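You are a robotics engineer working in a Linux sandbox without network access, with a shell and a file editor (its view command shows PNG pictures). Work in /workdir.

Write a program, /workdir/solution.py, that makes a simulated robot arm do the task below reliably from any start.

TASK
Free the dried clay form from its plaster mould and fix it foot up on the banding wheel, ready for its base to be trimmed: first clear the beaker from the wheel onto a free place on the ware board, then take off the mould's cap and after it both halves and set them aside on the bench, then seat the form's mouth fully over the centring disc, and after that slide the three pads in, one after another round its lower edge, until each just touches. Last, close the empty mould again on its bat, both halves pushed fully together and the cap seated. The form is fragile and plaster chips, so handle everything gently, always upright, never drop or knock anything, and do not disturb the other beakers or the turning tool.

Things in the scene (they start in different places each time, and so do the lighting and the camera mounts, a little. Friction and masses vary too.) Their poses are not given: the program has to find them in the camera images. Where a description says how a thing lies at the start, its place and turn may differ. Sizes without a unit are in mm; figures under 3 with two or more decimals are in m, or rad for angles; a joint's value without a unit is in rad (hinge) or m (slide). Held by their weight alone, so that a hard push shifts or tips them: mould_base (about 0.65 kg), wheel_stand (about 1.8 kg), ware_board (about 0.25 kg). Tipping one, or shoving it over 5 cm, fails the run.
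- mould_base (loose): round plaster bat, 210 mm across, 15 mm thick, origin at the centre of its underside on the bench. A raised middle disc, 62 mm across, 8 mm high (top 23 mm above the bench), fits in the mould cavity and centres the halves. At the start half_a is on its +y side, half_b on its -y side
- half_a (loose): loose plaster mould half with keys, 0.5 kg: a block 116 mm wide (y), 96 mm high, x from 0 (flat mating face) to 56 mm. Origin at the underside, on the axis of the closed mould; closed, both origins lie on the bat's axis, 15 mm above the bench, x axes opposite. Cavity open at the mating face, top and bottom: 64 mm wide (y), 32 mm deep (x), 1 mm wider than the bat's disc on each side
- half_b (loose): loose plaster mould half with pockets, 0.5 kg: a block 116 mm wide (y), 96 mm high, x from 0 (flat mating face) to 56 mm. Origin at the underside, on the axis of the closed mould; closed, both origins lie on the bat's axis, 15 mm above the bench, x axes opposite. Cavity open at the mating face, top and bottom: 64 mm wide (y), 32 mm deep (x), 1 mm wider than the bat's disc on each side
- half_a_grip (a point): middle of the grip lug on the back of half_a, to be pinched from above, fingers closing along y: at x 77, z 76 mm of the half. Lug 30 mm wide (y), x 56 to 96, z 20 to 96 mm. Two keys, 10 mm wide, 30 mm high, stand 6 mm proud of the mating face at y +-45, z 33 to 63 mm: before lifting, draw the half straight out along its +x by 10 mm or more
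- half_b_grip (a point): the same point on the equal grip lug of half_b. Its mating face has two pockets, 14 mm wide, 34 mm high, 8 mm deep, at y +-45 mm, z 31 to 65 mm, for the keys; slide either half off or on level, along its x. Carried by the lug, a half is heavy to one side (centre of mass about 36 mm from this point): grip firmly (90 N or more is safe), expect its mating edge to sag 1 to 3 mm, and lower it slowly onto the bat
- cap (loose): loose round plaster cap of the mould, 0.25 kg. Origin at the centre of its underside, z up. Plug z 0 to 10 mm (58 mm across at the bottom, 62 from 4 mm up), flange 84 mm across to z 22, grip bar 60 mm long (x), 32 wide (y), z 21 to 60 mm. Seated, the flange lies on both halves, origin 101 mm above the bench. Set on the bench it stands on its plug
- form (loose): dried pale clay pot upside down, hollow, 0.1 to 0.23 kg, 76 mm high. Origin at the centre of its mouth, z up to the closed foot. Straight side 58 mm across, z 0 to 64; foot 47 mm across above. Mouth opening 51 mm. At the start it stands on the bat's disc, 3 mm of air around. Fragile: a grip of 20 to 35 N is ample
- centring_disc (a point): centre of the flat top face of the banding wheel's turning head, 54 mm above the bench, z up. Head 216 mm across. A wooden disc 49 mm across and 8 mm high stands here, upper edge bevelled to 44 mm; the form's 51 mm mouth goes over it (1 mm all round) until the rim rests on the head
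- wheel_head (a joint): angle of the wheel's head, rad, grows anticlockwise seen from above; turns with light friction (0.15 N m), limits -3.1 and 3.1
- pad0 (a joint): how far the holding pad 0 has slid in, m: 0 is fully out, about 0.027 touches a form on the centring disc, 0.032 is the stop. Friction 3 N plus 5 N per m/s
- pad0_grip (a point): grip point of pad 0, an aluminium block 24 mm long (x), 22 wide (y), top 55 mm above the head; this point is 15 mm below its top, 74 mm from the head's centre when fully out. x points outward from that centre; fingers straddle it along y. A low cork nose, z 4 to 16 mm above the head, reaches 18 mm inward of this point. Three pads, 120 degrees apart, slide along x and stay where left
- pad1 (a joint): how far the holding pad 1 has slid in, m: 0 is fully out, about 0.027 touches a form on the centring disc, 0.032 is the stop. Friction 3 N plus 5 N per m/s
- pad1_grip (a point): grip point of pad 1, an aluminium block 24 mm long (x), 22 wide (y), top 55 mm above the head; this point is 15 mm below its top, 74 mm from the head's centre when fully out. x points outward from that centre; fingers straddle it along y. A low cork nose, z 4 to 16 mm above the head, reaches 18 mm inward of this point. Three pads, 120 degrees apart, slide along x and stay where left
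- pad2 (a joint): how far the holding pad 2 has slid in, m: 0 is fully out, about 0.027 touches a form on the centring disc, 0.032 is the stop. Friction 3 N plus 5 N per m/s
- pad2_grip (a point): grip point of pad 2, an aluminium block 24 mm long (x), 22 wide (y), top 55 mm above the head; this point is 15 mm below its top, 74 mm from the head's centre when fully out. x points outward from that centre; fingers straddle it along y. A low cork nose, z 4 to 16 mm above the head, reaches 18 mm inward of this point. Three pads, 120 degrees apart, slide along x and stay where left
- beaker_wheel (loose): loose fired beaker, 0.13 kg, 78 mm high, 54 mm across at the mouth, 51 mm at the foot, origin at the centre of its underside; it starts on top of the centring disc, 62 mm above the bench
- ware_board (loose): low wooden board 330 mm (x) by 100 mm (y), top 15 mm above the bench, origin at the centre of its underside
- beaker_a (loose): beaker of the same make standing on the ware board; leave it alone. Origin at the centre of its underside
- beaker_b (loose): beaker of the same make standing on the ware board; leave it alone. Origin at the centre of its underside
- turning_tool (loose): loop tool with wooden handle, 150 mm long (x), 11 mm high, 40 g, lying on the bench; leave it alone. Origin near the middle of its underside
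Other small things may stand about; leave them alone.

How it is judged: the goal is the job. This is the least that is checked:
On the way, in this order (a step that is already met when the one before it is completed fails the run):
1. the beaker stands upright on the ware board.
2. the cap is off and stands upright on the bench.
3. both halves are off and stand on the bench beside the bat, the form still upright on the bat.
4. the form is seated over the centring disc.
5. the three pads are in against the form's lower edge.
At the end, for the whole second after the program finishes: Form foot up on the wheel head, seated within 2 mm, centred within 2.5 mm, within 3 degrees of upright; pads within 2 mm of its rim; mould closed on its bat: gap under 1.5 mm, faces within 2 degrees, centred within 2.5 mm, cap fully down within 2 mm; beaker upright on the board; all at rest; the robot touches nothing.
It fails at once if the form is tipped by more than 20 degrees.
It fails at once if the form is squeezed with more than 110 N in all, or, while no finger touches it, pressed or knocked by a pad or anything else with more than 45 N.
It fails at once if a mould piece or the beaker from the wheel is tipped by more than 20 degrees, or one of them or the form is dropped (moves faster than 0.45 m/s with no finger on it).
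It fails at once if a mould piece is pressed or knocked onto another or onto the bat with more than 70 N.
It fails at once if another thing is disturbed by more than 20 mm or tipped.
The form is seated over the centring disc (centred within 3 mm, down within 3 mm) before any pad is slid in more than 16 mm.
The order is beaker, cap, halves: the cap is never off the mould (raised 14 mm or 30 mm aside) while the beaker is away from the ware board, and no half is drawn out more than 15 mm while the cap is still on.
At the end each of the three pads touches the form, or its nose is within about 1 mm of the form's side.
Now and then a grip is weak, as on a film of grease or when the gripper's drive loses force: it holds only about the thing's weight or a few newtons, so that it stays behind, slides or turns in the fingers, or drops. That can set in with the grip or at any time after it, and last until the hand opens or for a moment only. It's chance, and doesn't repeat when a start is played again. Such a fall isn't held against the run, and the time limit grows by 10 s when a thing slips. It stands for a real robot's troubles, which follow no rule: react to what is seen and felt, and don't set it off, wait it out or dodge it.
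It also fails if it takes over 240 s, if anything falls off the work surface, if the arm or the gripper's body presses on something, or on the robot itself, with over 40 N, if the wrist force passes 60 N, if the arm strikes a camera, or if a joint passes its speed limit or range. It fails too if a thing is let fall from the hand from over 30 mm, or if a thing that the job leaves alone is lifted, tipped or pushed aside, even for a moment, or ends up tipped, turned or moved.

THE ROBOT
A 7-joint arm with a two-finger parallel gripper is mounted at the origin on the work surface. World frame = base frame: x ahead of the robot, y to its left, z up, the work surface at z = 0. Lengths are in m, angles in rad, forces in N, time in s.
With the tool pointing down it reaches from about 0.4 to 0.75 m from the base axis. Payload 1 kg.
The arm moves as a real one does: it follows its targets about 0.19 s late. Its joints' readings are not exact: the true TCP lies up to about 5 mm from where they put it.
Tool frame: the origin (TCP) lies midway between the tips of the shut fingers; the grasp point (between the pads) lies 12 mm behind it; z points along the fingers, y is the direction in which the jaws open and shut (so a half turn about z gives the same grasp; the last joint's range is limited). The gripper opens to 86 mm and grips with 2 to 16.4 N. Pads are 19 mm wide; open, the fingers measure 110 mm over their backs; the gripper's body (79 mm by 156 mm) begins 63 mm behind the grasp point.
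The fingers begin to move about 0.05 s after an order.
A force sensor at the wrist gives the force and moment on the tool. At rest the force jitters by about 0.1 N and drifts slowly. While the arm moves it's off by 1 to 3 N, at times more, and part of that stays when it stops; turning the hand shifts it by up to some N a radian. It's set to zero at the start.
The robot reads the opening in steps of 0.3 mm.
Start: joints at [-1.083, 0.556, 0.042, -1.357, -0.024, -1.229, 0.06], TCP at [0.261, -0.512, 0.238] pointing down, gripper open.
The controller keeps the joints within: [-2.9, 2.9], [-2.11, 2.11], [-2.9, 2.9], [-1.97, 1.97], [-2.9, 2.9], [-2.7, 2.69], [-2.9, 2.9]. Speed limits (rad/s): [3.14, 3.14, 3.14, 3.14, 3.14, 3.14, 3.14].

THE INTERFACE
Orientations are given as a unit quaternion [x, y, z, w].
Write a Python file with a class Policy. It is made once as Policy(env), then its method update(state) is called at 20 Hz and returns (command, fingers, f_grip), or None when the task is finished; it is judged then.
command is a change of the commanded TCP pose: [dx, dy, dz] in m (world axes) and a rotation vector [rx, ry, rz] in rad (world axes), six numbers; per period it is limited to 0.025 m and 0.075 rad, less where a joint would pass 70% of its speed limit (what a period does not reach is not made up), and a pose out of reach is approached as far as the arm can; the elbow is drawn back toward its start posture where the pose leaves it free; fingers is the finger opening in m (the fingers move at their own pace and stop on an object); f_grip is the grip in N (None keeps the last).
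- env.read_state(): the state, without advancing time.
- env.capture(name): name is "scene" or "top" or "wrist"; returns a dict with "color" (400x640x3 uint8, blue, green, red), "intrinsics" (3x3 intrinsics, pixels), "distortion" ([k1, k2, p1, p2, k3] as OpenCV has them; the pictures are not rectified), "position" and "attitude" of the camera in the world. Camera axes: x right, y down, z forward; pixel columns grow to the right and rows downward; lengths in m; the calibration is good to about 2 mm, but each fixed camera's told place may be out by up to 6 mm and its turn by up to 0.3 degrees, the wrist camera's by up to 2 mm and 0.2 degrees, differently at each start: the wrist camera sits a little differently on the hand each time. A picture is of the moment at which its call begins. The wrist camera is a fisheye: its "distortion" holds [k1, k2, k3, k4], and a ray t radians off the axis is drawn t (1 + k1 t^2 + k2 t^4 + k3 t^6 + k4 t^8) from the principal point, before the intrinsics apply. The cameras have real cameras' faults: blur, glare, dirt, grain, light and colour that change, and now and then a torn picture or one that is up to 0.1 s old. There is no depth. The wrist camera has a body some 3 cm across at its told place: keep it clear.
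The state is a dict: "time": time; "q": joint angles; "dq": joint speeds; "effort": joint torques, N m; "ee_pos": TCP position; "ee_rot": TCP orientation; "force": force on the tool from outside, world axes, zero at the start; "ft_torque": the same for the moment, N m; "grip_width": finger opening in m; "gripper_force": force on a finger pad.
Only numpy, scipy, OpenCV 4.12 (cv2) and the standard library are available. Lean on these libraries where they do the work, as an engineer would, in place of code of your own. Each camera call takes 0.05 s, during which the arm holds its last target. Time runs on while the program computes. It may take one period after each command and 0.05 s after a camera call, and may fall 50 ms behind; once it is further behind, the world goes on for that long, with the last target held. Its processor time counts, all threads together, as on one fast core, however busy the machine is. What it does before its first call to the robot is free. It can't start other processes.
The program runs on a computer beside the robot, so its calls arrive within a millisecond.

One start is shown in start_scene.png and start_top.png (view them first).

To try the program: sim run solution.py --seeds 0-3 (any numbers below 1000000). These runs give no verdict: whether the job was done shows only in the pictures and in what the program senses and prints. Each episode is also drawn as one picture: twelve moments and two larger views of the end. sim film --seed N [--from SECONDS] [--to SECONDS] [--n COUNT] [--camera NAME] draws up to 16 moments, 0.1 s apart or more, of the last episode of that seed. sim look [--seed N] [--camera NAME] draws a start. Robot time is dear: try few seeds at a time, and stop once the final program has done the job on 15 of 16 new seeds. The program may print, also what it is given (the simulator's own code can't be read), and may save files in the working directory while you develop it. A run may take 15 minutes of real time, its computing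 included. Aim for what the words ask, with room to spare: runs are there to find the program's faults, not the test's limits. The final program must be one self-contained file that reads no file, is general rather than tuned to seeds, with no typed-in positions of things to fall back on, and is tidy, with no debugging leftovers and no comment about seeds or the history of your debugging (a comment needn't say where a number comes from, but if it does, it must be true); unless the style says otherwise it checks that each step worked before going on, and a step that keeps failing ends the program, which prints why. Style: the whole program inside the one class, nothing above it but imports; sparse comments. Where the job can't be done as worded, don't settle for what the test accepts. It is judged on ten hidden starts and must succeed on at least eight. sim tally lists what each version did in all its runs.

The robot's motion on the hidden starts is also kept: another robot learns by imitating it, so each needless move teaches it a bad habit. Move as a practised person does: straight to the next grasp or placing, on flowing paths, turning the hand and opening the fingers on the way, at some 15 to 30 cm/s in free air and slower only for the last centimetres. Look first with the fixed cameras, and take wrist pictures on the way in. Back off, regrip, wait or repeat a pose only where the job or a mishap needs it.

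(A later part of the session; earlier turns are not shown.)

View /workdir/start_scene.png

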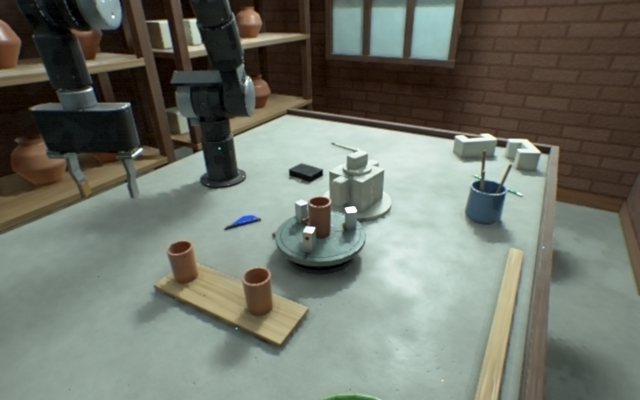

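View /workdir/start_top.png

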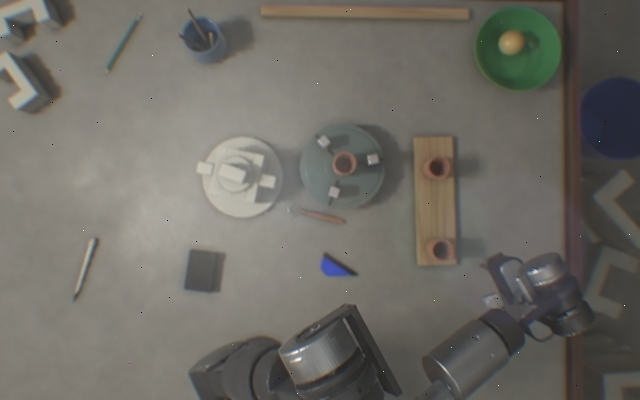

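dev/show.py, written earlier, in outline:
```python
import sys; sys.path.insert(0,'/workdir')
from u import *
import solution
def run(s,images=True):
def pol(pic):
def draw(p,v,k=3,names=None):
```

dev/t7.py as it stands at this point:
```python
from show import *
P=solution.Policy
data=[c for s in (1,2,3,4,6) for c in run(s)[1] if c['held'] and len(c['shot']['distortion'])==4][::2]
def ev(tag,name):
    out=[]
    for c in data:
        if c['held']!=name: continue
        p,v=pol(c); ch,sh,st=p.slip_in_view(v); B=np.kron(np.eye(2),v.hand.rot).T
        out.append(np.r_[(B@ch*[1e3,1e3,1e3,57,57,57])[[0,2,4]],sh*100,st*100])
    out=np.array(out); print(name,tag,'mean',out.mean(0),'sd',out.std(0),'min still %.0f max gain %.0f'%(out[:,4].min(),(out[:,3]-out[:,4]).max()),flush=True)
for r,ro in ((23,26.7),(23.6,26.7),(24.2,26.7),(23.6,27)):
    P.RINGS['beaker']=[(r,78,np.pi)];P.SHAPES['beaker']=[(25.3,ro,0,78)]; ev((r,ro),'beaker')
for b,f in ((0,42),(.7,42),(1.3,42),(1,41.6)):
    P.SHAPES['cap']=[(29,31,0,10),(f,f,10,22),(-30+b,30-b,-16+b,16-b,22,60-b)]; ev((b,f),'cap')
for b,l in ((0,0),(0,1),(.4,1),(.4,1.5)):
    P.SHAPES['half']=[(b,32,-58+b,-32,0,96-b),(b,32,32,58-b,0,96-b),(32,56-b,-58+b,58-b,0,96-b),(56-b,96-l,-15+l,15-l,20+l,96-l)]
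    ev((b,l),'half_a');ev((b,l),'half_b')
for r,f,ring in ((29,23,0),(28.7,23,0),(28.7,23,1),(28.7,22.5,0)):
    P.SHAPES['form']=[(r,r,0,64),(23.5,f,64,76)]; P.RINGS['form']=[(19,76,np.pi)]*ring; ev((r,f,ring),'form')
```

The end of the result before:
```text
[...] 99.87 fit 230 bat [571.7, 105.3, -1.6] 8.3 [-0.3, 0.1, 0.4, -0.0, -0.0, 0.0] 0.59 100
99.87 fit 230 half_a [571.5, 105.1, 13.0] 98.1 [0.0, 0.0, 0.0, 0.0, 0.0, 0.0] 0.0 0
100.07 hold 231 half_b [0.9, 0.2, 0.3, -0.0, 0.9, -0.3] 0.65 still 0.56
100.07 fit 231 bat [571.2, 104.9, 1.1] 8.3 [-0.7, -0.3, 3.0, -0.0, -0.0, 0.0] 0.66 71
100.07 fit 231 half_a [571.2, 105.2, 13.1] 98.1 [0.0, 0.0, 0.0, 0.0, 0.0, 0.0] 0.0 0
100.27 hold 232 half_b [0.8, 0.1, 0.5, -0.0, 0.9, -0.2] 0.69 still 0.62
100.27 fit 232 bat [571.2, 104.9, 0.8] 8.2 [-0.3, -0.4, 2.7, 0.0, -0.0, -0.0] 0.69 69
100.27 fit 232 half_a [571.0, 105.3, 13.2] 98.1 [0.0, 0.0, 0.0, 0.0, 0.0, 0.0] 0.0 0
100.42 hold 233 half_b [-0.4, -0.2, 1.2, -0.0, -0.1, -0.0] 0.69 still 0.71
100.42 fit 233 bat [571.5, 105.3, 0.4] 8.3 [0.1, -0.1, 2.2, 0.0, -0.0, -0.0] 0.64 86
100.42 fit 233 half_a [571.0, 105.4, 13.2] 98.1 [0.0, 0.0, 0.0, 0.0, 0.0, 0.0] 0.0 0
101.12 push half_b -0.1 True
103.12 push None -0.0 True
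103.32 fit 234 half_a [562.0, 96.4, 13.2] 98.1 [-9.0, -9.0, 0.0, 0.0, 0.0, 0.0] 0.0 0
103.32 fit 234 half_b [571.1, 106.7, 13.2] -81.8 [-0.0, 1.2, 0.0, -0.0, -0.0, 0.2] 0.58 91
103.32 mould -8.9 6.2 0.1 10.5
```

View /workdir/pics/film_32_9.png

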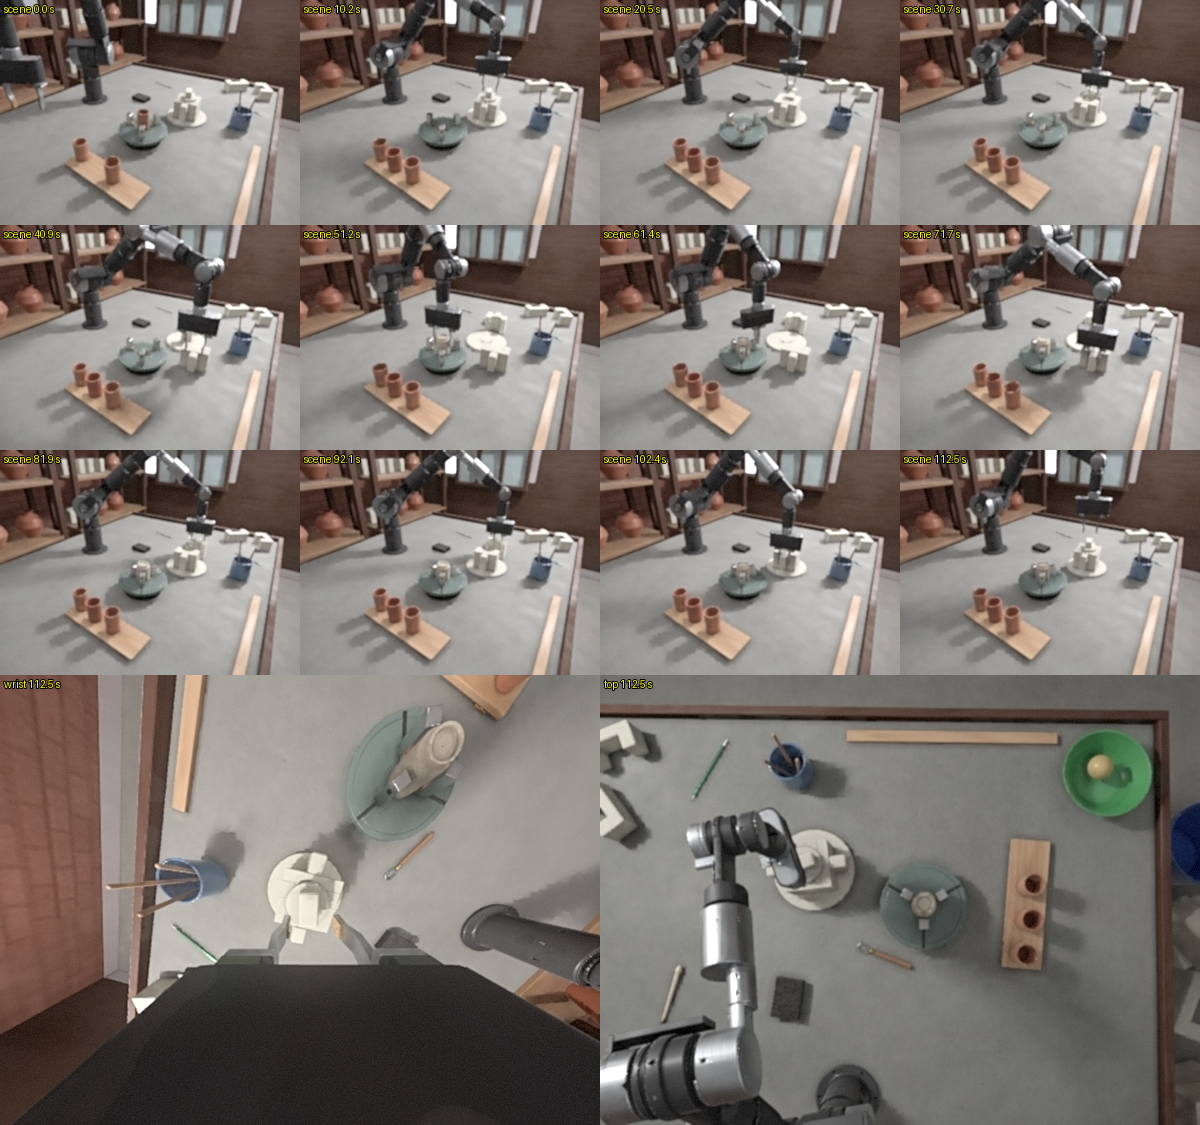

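```bash
cd /workdir/dev; export OPENBLAS_NUM_THREADS=1; python3 show.py 9 log 93.2 96.4; python3 show.py 9 ev 72 77; python3 show.py 9 log 73.5 77 2; python3 show.py 9 pics 92.8 93.02 96.32 97.57 103.32 111.0
```

View /workdir/pics/a.png

```text
93.22 travel [558.8 210.8  63.1] [-0.8 -8.0 -3.2] F [-0.4 -1.1 -5.1] T [ 6.5 -0.3 -0.2] w29.9 g16.4
93.27 push [558.8 207.5  62.6] [-1.3 -6.5 -3.7] F [-0.5 -0.9 -4.6] T [ 6.3 -0.6  1.3] w29.9 g16.4
93.32 push [558.5 205.6  61.7] [-0.8 -4.5 -3.5] F [-0.9 -1.4 -4.7] T [9.3 1.4 0.1] w29.9 g16.4
93.37 push [558.1 204.8  60.8] [-0.2 -3.2 -3.2] F [-0.8 -1.0 -5.1] T [13.0  2.9  0.9] w29.9 g16.4
93.42 push [557.7 204.4  60.2] [ 0.5 -2.5 -3.1] F [-0.9 -0.5 -4.9] T [16.9  3.6  0.2] w29.9 g16.4
93.47 push [557.6 203.8  59.8] [ 0.6 -1.7 -3.4] F [-1.0 -0.6 -4.9] T [16.2  5.5 -0.5] w29.9 g16.4
93.52 push [558.0 203.2  59.7] [ 0.1 -0.8 -3.8] F [-0.6 -0.7 -4.8] T [15.2  2.3  0.1] w29.9 g16.4
93.57 push [558.5 202.9  59.7] [-0.7 -0.2 -4.5] F [-0.8 -0.9 -5.0] T [13.9  1.9  1.6] w29.9 g16.4
93.62 push [559.0 202.9  59.9] [-1.5 -0.2 -5.2] F [-0.7 -0.7 -4.7] T [13.6  0.7  0.8] w29.9 g16.4
93.67 push [559.2 203.2  59.8] [-1.9 -0.7 -5.8] F [-0.8 -0.5 -4.7] T [15.5  1.2  0.9] w29.9 g16.4
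93.72 push [559.4 203.4  59.7] [-2.2 -1.0 -6.3] F [-0.6 -0.5 -4.6] T [17.9  3.3 -0.3] w29.9 g16.4
93.77 push [559.5 203.2  59.3] [-2.4 -0.6 -6.5] F [-0.5 -0.3 -4.3] T [15.7  1.8  0.7] w29.9 g16.4
93.82 push [559.3 202.7  58.1] [-2.1  0.2 -5.9] F [-0.1 -0.3 -4.8] T [15.9 -0.7  1.0] w29.9 g16.4
93.87 push [558.6 202.0  56.6] [-0.9  1.2 -5.0] F [-0.5 -0.9 -5.1] T [13.4  4.4  0.6] w29.9 g16.4
93.92 pause [558.0 201.8  55.4] [0.0 1.0 0.0] F [-1.1  0.4  2.0] T [15.3 11.4  0.1] w29.9 g16.4
93.97 pause [558.1 201.7  55.4] [-0.1  1.0 -0.0] F [-1.4 -0.7 -1.1] T [-0.2 34.5 -2.4] w29.9 g16.4
94.02 pause [559.0 201.8  55.1] [-1.0  1.0  0.2] F [-0.4 -0.5 -0.2] T [1.5 3.1 0.0] w31.7 g0.1
94.07 pause [558.8 201.2  54.8] [-0.8  1.5  0.6] F [-0.7 -0.4 -0.6] T [-1.2  1.9  1.3] w32.3 g0.0
94.12 push [558.8 201.1  54.9] [-0.8 -0.1  0.0] F [-1.0 -0.8 -0.5] T [-1.9  2.3  2.2] w32.6 g0.0
94.17 push [559.1 201.7  55.2] [-1.2 -2.5 -0.4] F [-0.0 -0.3 -0.2] T [ 3.4 -4.0  1.1] w33.0 g0.0
94.22 push [558.0 201.7  55.0] [ 0.8 -4.1 -0.0] F [-1.0 -0.6  0.0] T [0.4 2.8 0.6] w33.0 g0.0
94.27 push [557.9 201.6  54.7] [ 1.2 -5.8  0.3] F [-0.7 -0.6 -0.4] T [1.9 0.4 1.0] w33.0 g0.0
94.32 push [558.2 201.2  55.0] [ 1.0 -7.1 -0.1] F [-0.7 -0.8 -0.1] T [ 0.4 -1.5  1.3] w33.0 g0.0
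94.37 push [558.3 200.8  55.2] [ 1.1 -8.4 -0.4] F [-0.8 -0.7 -0.0] T [0.0 0.9 0.6] w33.0 g0.0
94.42 push [558.5 200.4  55.0] [ 1.1 -9.8 -0.1] F [-0.8 -0.3 -0.4] T [ 4.2 -0.1 -0.1] w33.0 g0.0
94.47 push [558.6 199.1  54.9] [  1.3 -10.2   0.1] F [-0.8 -0.6 -0.6] T [2.6 2.1 0.7] w33.0 g0.0
94.52 push [559.5 197.4  55.0] [  0.2 -10.3  -0.2] F [-0.7 -0.6 -0.6] T [ 1.2 -0.1  0.6] w33.0 g0.0
94.57 push [560.2 195.4  55.1] [ -0.5 -10.1  -0.2] F [-0.2  0.8  1.5] T [34.2  3.4 -6.8] w33.0 g1.2
94.62 push [560.2 194.8  55.1] [ -0.2 -11.2  -0.2] F [-0.6  2.3  2.0] T [40.4  8.3 -3.0] w33.0 g1.4
94.67 push [560.1 194.4  54.8] [  0.1 -12.6   0.2] F [-1.0  3.8  4.0] T [55.4  9.7 -3.3] w33.0 g1.9
94.72 push [560.1 193.2  54.4] [  0.5 -13.0   0.9] F [-1.1  3.7  4.2] T [55.9  2.1  0.4] w33.0 g1.9
94.77 push [560.0 190.8  53.7] [  1.2 -12.3   2.0] F [-1.3  3.5  3.8] T [55.2 -3.4  2.6] w33.0 g1.9
94.82 push [559.9 187.5  53.2] [  1.8 -10.7   2.8] F [-0.5  3.0  2.9] T [54.7 -3.2  3.4] w33.0 g1.7
94.87 push [559.8 184.3  52.9] [ 2.4 -9.2  3.3] F [-0.3  2.8  2.6] T [57.3 -2.2  2.0] w33.0 g1.6
94.92 push [559.8 181.3  52.9] [ 2.9 -7.7  3.3] F [-0.2  1.7  0.3] T [41.8 -7.6  2.2] w33.0 g1.1
94.97 push [559.8 178.5  52.9] [ 3.3 -6.0  3.2] F [-0.6  1.4 -0.8] T [35.4 -1.4  0.9] w33.0 g0.9
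95.02 push [560.1 176.4  53.0] [ 3.0 -4.5  3.1] F [-0.0  1.5 -2.3] T [37.3 -3.8  5.0] w33.0 g0.9
95.07 push [560.9 175.2  53.3] [ 2.0 -3.8  2.6] F [ 0.4  1.9 -3.2] T [56.8 -9.4 -1.6] w33.0 g1.3
95.12 push [561.0 174.7  53.6] [ 1.9 -3.7  2.2] F [-0.2  2.5 -3.4] T [66.6 -4.8  1.9] w33.0 g1.7
95.17 push [561.1 174.3  53.9] [ 1.9 -3.7  1.7] F [-0.8  2.8 -3.9] T [65.4  3.7  1.7] w33.0 g1.6
95.22 push [561.3 173.4  54.2] [ 1.7 -3.2  1.2] F [-0.7  2.4 -3.4] T [59.8  6.5  0.4] w33.0 g1.5
95.27 push [561.7 172.5  54.6] [ 1.1 -2.8  0.5] F [-0.8  2.2 -3.3] T [60.2  9.3 -1.1] w33.0 g1.5
95.32 push [561.8 171.9  54.9] [ 1.0 -2.6  0.1] F [-0.7  2.4 -3.1] T [59.3  7.1 -1.0] w33.0 g1.5
95.37 push [561.9 171.5  54.9] [ 1.0 -2.6  0.1] F [-0.7  2.7 -2.9] T [62.9  6.6 -0.1] w33.0 g1.5
95.42 push [562.0 171.2  54.9] [ 1.0 -2.6  0.1] F [-0.9  2.8 -3.0] T [66.4  9.0 -0.6] w33.0 g1.6
95.47 push [562.1 170.7  54.8] [ 0.9 -2.5  0.2] F [-1.0  2.7 -3.2] T [65.2  9.2 -2.0] w33.0 g1.6
95.52 push [562.2 170.1  54.8] [ 0.7 -2.3  0.2] F [-0.8  2.5 -2.9] T [62.7 10.0 -1.6] w33.0 g1.5
95.57 push [562.4 169.4  54.8] [ 0.6 -2.0  0.2] F [-0.8  2.4 -3.3] T [58.8  8.3 -0.3] w33.0 g1.4
95.62 push [562.6 168.6  54.9] [ 0.4 -1.6  0.1] F [-0.7  2.0 -2.9] T [55.5  7.3 -0.4] w33.0 g1.3
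95.67 push [562.7 167.8  54.9] [ 0.3 -1.3  0.0] F [-0.9  1.8 -2.8] T [53.8  8.9 -0.6] w33.0 g1.3
95.72 push [562.8 167.6  55.0] [ 0.3 -1.5 -0.1] F [-1.3  2.2 -2.6] T [59.9 13.0  0.5] w33.0 g1.5
95.77 push [562.8 167.6  55.0] [ 0.3 -1.9 -0.1] F [-1.2  2.2 -2.4] T [60.5 12.4 -1.1] w33.0 g1.5
95.82 push [562.8 167.6  55.0] [ 0.4 -2.3 -0.1] F [-1.4  2.5 -2.1] T [67.1 14.7 -0.8] w33.0 g1.7
95.87 push [562.8 167.6  55.0] [ 0.4 -2.7 -0.1] F [-1.5  3.0 -1.9] T [73.9 19.4 -2.0] w33.0 g1.9
95.92 push [562.8 167.6  55.0] [ 0.5 -3.1 -0.1] F [-1.6  3.5 -1.9] T [78.9 20.8 -2.6] w33.0 g2.1
95.97 push [562.8 167.6  55.0] [ 0.5 -3.5 -0.1] F [-1.8  3.9 -1.6] T [88.9 24.6 -3.4] w33.0 g2.3
96.02 push [562.8 167.6  55.0] [ 0.6 -3.9 -0.2] F [-1.9  4.4 -1.3] T [96.6 28.4 -3.7] w33.0 g2.6
96.07 push [562.8 167.6  55.1] [ 0.6 -4.2 -0.2] F [-2.2  4.9 -0.9] T [103.4  33.0  -3.8] w33.0 g2.8
96.12 pause [562.8 167.5  55.1] [-1.0  7.9 -0.2] F [-2.3  5.3 -0.6] T [108.7  36.1  -5.4] w33.0 g2.9
96.17 pause [562.8 167.5  55.2] [-1.1  8.0 -0.2] F [-2.4  5.5 -0.4] T [115.7  38.0  -4.4] w33.0 g3.1
96.22 pause [564.5 167.6  55.4] [-2.7  7.8 -0.5] F [ 0.0  5.0 -1.4] T [107.9 -13.3  -3.0] w36.7 g2.7
96.27 pause [563.9 167.5  55.7] [-2.1  7.9 -0.8] F [-2.5  5.1  1.1] T [110.9  25.5   3.6] w44.0 g3.0
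96.32 travel [562.1 167.7  55.4] [-0.4  7.8  0.8] F [-2.4  1.1 -1.2] T [36.7 25.1  2.5] w47.7 g1.0
72.09 hold 169 half_b [1.2, -0.1, -0.7, -0.0, 0.4, -0.1] 0.74 still 0.68
72.29 hold 170 half_b [1.3, 0.0, -0.7, -0.1, 0.5, -0.2] 0.74 still 0.67
72.49 hold 171 half_b [1.3, 0.0, -0.7, -0.1, 0.5, -0.2] 0.77 still 0.66
72.69 hold 172 half_b [1.2, -0.0, -0.5, -0.1, 0.5, -0.2] 0.78 still 0.71
72.89 hold 173 half_b [1.2, -0.0, -0.6, -0.0, 0.5, -0.2] 0.78 still 0.71
73.09 hold 174 half_b [1.2, -0.1, -0.7, -0.0, 0.5, -0.2] 0.77 still 0.7
73.29 hold 175 half_b [1.1, 0.0, -0.6, -0.0, 0.4, -0.2] 0.78 still 0.69
73.29 fit 175 bat [559.4, 96.5, -3.0] 8.2 [-12.3, -7.9, -1.2, 0.0, -0.0, -0.0] 0.21 13
73.49 hold 176 half_b [1.1, -0.1, -0.2, -0.0, 0.5, -0.1] 0.75 still 0.71
73.49 fit 176 bat [569.3, 106.9, -3.2] 8.2 [-2.4, 2.5, -1.4, -0.0, 0.0, 0.0] 0.69 26
73.69 hold 177 half_b [1.1, 0.2, -0.1, -0.1, 0.5, -0.2] 0.67 still 0.61
73.69 fit 177 bat [576.1, 101.8, 0.8] 8.2 [4.4, -2.6, 2.7, 0.0, -0.0, 0.0] 0.56 89
74.39 push half_b -0.3 True
76.34 push None -0.5 False
73.59 travel [595.1   0.3  66.7] [-9.9  5.0 -6.0] F [-1.2 -0.6 -4.5] T [-6.1  3.6  0.1] w29.9 g16.4
73.69 push [590.0   4.3  64.2] [-6.6  1.8 -5.1] F [-1.2 -0.0 -5.2] T [-4.9  2.8  0.3] w29.9 g16.4
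73.84 push [585.7   4.4  61.2] [ 3.9  0.5 -3.3] F [-1.0 -0.8 -4.9] T [-15.0   1.3   0.6] w29.9 g16.4
73.94 push [585.7   5.6  60.9] [ 3.8 -1.4 -4.2] F [-0.3  0.0 -5.4] T [-5.8 -6.0 -0.1] w29.9 g16.4
74.04 push [587.8   4.4  61.4] [ 0.6  0.5 -5.9] F [-0.7 -1.1 -4.1] T [-18.7  -0.5  -0.1] w29.9 g16.4
74.14 push [588.9   5.3  59.4] [-1.2 -1.0 -5.1] F [-0.3 -1.0 -4.6] T [-9.3 -2.3 -0.8] w29.9 g16.4
74.24 push [587.8   5.1  57.2] [ 0.6 -0.6 -4.1] F [-1.0 -0.6 -4.9] T [-11.1   4.6   1.0] w29.9 g16.4
74.34 push [589.0   4.8  56.0] [-1.4 -0.1 -4.1] F [-0.2 -1.2 -4.6] T [-13.6  -7.8  -0.5] w29.9 g16.4
74.44 pause [589.0   5.0  55.4] [-0.9 -0.3  0.0] F [-0.9 -0.5  0.1] T [ 3.7 33.1  0.4] w29.9 g16.4
74.54 pause [589.8   5.0  55.2] [-1.6 -0.2  0.2] F [-0.5 -0.6 -0.4] T [-0.2  2.4  0.5] w32.3 g0.0
74.64 push [590.1   5.1  55.3] [-3.6  2.9  0.1] F [-0.0 -0.6 -0.5] T [ 2.2 -1.5  0.2] w33.0 g0.0
74.74 push [589.9   4.9  55.3] [-3.7  6.6  0.1] F [-0.5 -0.8 -0.3] T [ 0.6 -1.1 -0.2] w33.0 g0.0
74.84 push [589.2   5.9  55.1] [-3.2  9.2  0.5] F [-0.4 -0.9 -0.3] T [-1.3 -1.1  0.1] w33.0 g0.0
74.94 push [587.2   9.6  54.0] [-0.8  9.0  2.1] F [ 0.2 -3.0 -0.4] T [-30.4  -6.0 -11.8] w33.0 g1.2
75.04 push [586.8  11.9  54.1] [-0.9 10.2  2.0] F [-0.2 -3.1  0.2] T [-31.5  -4.6   0.7] w33.0 g1.1
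75.14 push [586.4  15.5  54.1] [-0.9 10.0  2.1] F [-0.1 -3.0 -0.2] T [-29.6  -9.0  -0.2] w33.0 g1.1
75.24 push [585.5  20.9  54.2] [-0.4  8.1  1.8] F [-0.3 -1.6 -1.8] T [-19.5  -3.4  -0.5] w33.0 g0.6
75.34 push [584.8  25.3  54.7] [-0.1  7.2  1.1] F [-0.4 -1.6 -1.4] T [-20.2  -1.1   0.7] w33.0 g0.6
75.44 push [584.7  28.6  55.3] [-0.5  6.3  0.2] F [-0.3 -1.5 -1.2] T [-20.2  -3.0   1.3] w33.0 g0.7
75.54 push [583.8  30.9  55.4] [ 0.6  5.1 -0.0] F [-0.9 -2.7 -1.3] T [-35.4   1.6   5.5] w33.0 g1.0
75.64 push [583.1  32.8  55.4] [ 1.4  4.0 -0.1] F [-1.2 -2.7 -1.2] T [-40.3   7.4   5.7] w33.0 g1.1
75.74 push [583.1  34.2  55.5] [ 1.1  3.4 -0.1] F [-1.8 -3.1 -0.3] T [-42.0  17.3   9.2] w33.0 g1.4
75.84 push [583.2  34.9  55.5] [ 0.9  3.6 -0.2] F [-2.1 -4.0 -0.1] T [-59.2  26.7  13.7] w33.0 g2.2
75.94 push [583.1  35.5  55.5] [ 0.8  3.8 -0.3] F [-2.5 -4.7  0.9] T [-68.5  35.1  17.9] w33.0 g2.9
76.04 push [583.1  36.2  55.6] [ 0.7  3.8 -0.3] F [-3.0 -5.5  2.0] T [-79.0  45.7  21.6] w33.0 g3.5
76.14 push [583.0  37.0  55.6] [ 0.7  3.8 -0.3] F [-3.1 -5.9  2.4] T [-82.4  50.9  23.3] w33.0 g3.7
76.24 push [582.8  38.1  55.5] [ 0.8  3.5 -0.2] F [-3.3 -5.5  2.5] T [-79.2  54.8  24.4] w33.0 g3.7
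76.34 pause [583.0  39.3  55.4] [ 1.3 -6.3 -0.1] F [-2.9 -5.4  1.9] T [-76.6  48.8  15.0] w33.0 g2.2
76.44 pause [585.1  40.5  55.7] [-0.8 -7.4 -0.3] F [ 0.0 -4.9 -0.3] T [-78.5  -1.0  13.9] w37.0 g2.3
76.54 travel [585.5  40.7  55.6] [-1.2 -7.6  1.0] F [-0.4 -1.6  0.1] T [-15.4  -9.7   0.2] w48.0 g0.5
76.64 travel [585.4  39.5  55.3] [-1.1 -6.5 10.4] F [-0.3 -0.5 -0.7] T [ 2.1 -3.0  0.7] w49.9 g0.0
76.74 travel [583.6  37.2  56.8] [ 0.6 -4.2 23.8] F [-0.8 -0.2 -1.3] T [-0.1 -2.0  0.2] w49.9 g0.0
76.84 travel [581.1  35.5  63.5] [ 3.2 -2.5 34.2] F [-0.8 -0.5 -1.2] T [-0.0 -0.4 -0.4] w49.9 g0.0
76.94 travel [581.3  34.4  76.5] [ 3.0 -1.2 36.9] F [-0.5 -0.1 -1.3] T [2.9 0.2 0.5] w49.9 g0.0
```

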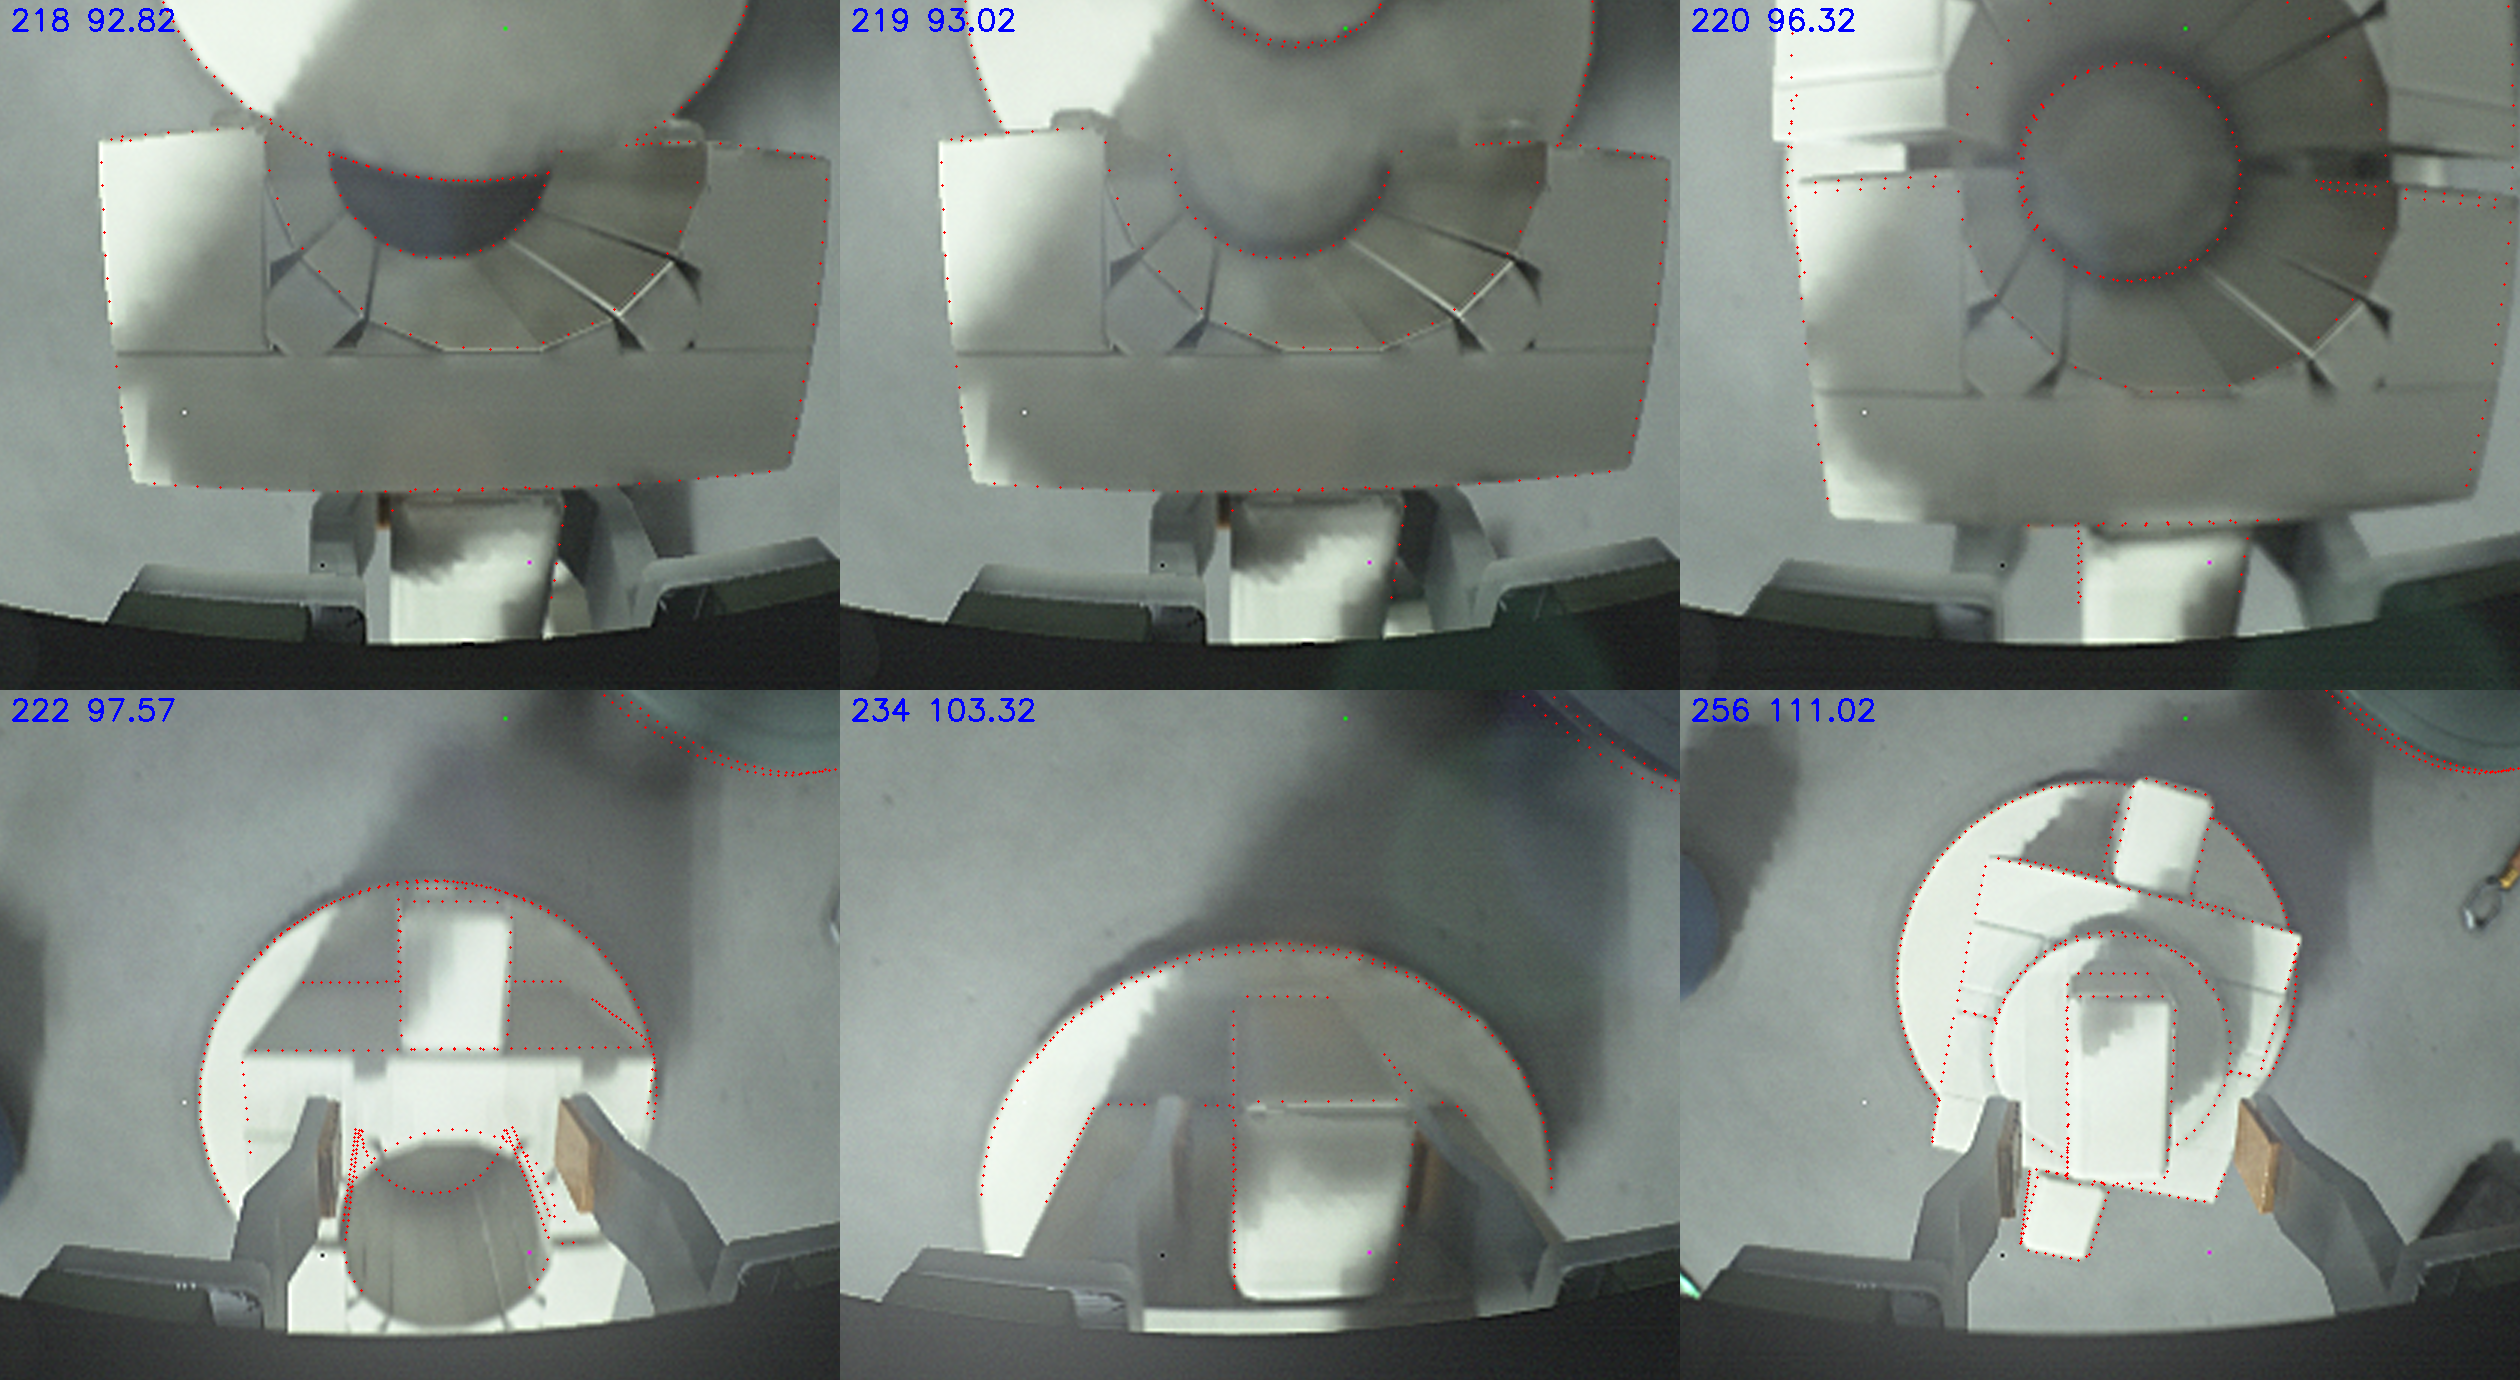

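```bash
cd /workdir/dev; export OPENBLAS_NUM_THREADS=1; cat > t7.py <<'E'
from show import *
ims=[]
for s,t in ((9,96.32),(5,57.18),(3,None),(4,None),(6,None),(2,None)):
    log,pics,ev=run(s)
    if t is None: t=[e[0] for e in ev if e[1]=='mould'][0] if any(e[1]=='mould' for e in ev) else None
    if t is None: continue
    c=min(pics,key=lambda c:abs(c['st']['time']-t)); p,v=pol(c)
    for it in range(3):
        o=[]
        for n in p.HALVES:
            g,ot=p.split([n]); f=p.fit(v,g,ot,p.level_cov(.003,.003,.002*(it>0),.03),.009 if it==0 else 0); p.shift(g,f.change); o.append((round(f.share,2),f.count))
        a,b=p.things['half_a'],p.things['half_b']
        print(s,it,(a.pos-b.pos)@a.rot*1e3,a.pos*1e3,'%.1f'%np.degrees(p.wrap(p.heading(a.rot)-p.heading(b.rot)-np.pi)),o)
    ims.append(draw(p,v,3,p.HALVES)[0:900,520:1520])
sheet(ims[:4],2)
E
python3 t7.py
```

View /workdir/pics/a.png

```text
9 0 [8.1 0.0 0.0] [571.7 103.0  12.5] -0.9 [(np.float64(0.46), 127), (np.float64(0.43), 182)]
9 1 [ 6.1  2.2 -0.5] [571.4 102.1  14.3] 0.5 [(np.float64(0.57), 173), (np.float64(0.58), 180)]
9 2 [ 5.6  2.7 -0.3] [571.0 101.6  14.5] -0.0 [(np.float64(0.58), 173), (np.float64(0.59), 181)]
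5 0 [ 1.7 -0.1  0.0] [533.2 151.8  13.0] -0.2 [(np.float64(0.57), 166), (np.float64(0.56), 180)]
5 1 [ 1.5 -0.3 -0.1] [533.0 151.8  13.7] -0.3 [(np.float64(0.58), 164), (np.float64(0.59), 183)]
5 2 [ 1.5 -0.3 -0.1] [533.0 151.8  13.7] -0.3 [(np.float64(0.59), 164), (np.float64(0.58), 184)]
3 0 [ 1.6  0.3 -0.0] [485.3 118.5  12.6] -0.2 [(np.float64(0.55), 136), (np.float64(0.52), 184)]
3 1 [ 0.6  0.1 -0.5] [485.0 117.8  13.6] -0.8 [(np.float64(0.59), 172), (np.float64(0.63), 187)]
3 2 [ 0.6  0.1 -0.5] [484.9 117.8  13.5] -0.8 [(np.float64(0.6), 172), (np.float64(0.63), 187)]
4 0 [ 2.1 -2.3 -0.0] [525.3  89.7  12.4] -0.5 [(np.float64(0.59), 131), (np.float64(0.56), 188)]
4 1 [ 0.6 -0.4 -0.4] [524.2  89.2  13.6] -0.7 [(np.float64(0.66), 164), (np.float64(0.62), 187)]
4 2 [ 0.6 -0.4 -0.4] [524.2  89.2  13.6] -0.7 [(np.float64(0.66), 164), (np.float64(0.62), 187)]
6 0 [1.1 0.4 0.0] [538.3  98.8  12.6] -1.0 [(np.float64(0.41), 145), (np.float64(0.49), 178)]
6 1 [0.8 0.0 0.4] [538.5  98.7  13.5] -1.0 [(np.float64(0.46), 164), (np.float64(0.51), 179)]
6 2 [0.8 0.0 0.4] [538.5  98.7  13.5] -1.0 [(np.float64(0.46), 164), (np.float64(0.5), 180)]
```

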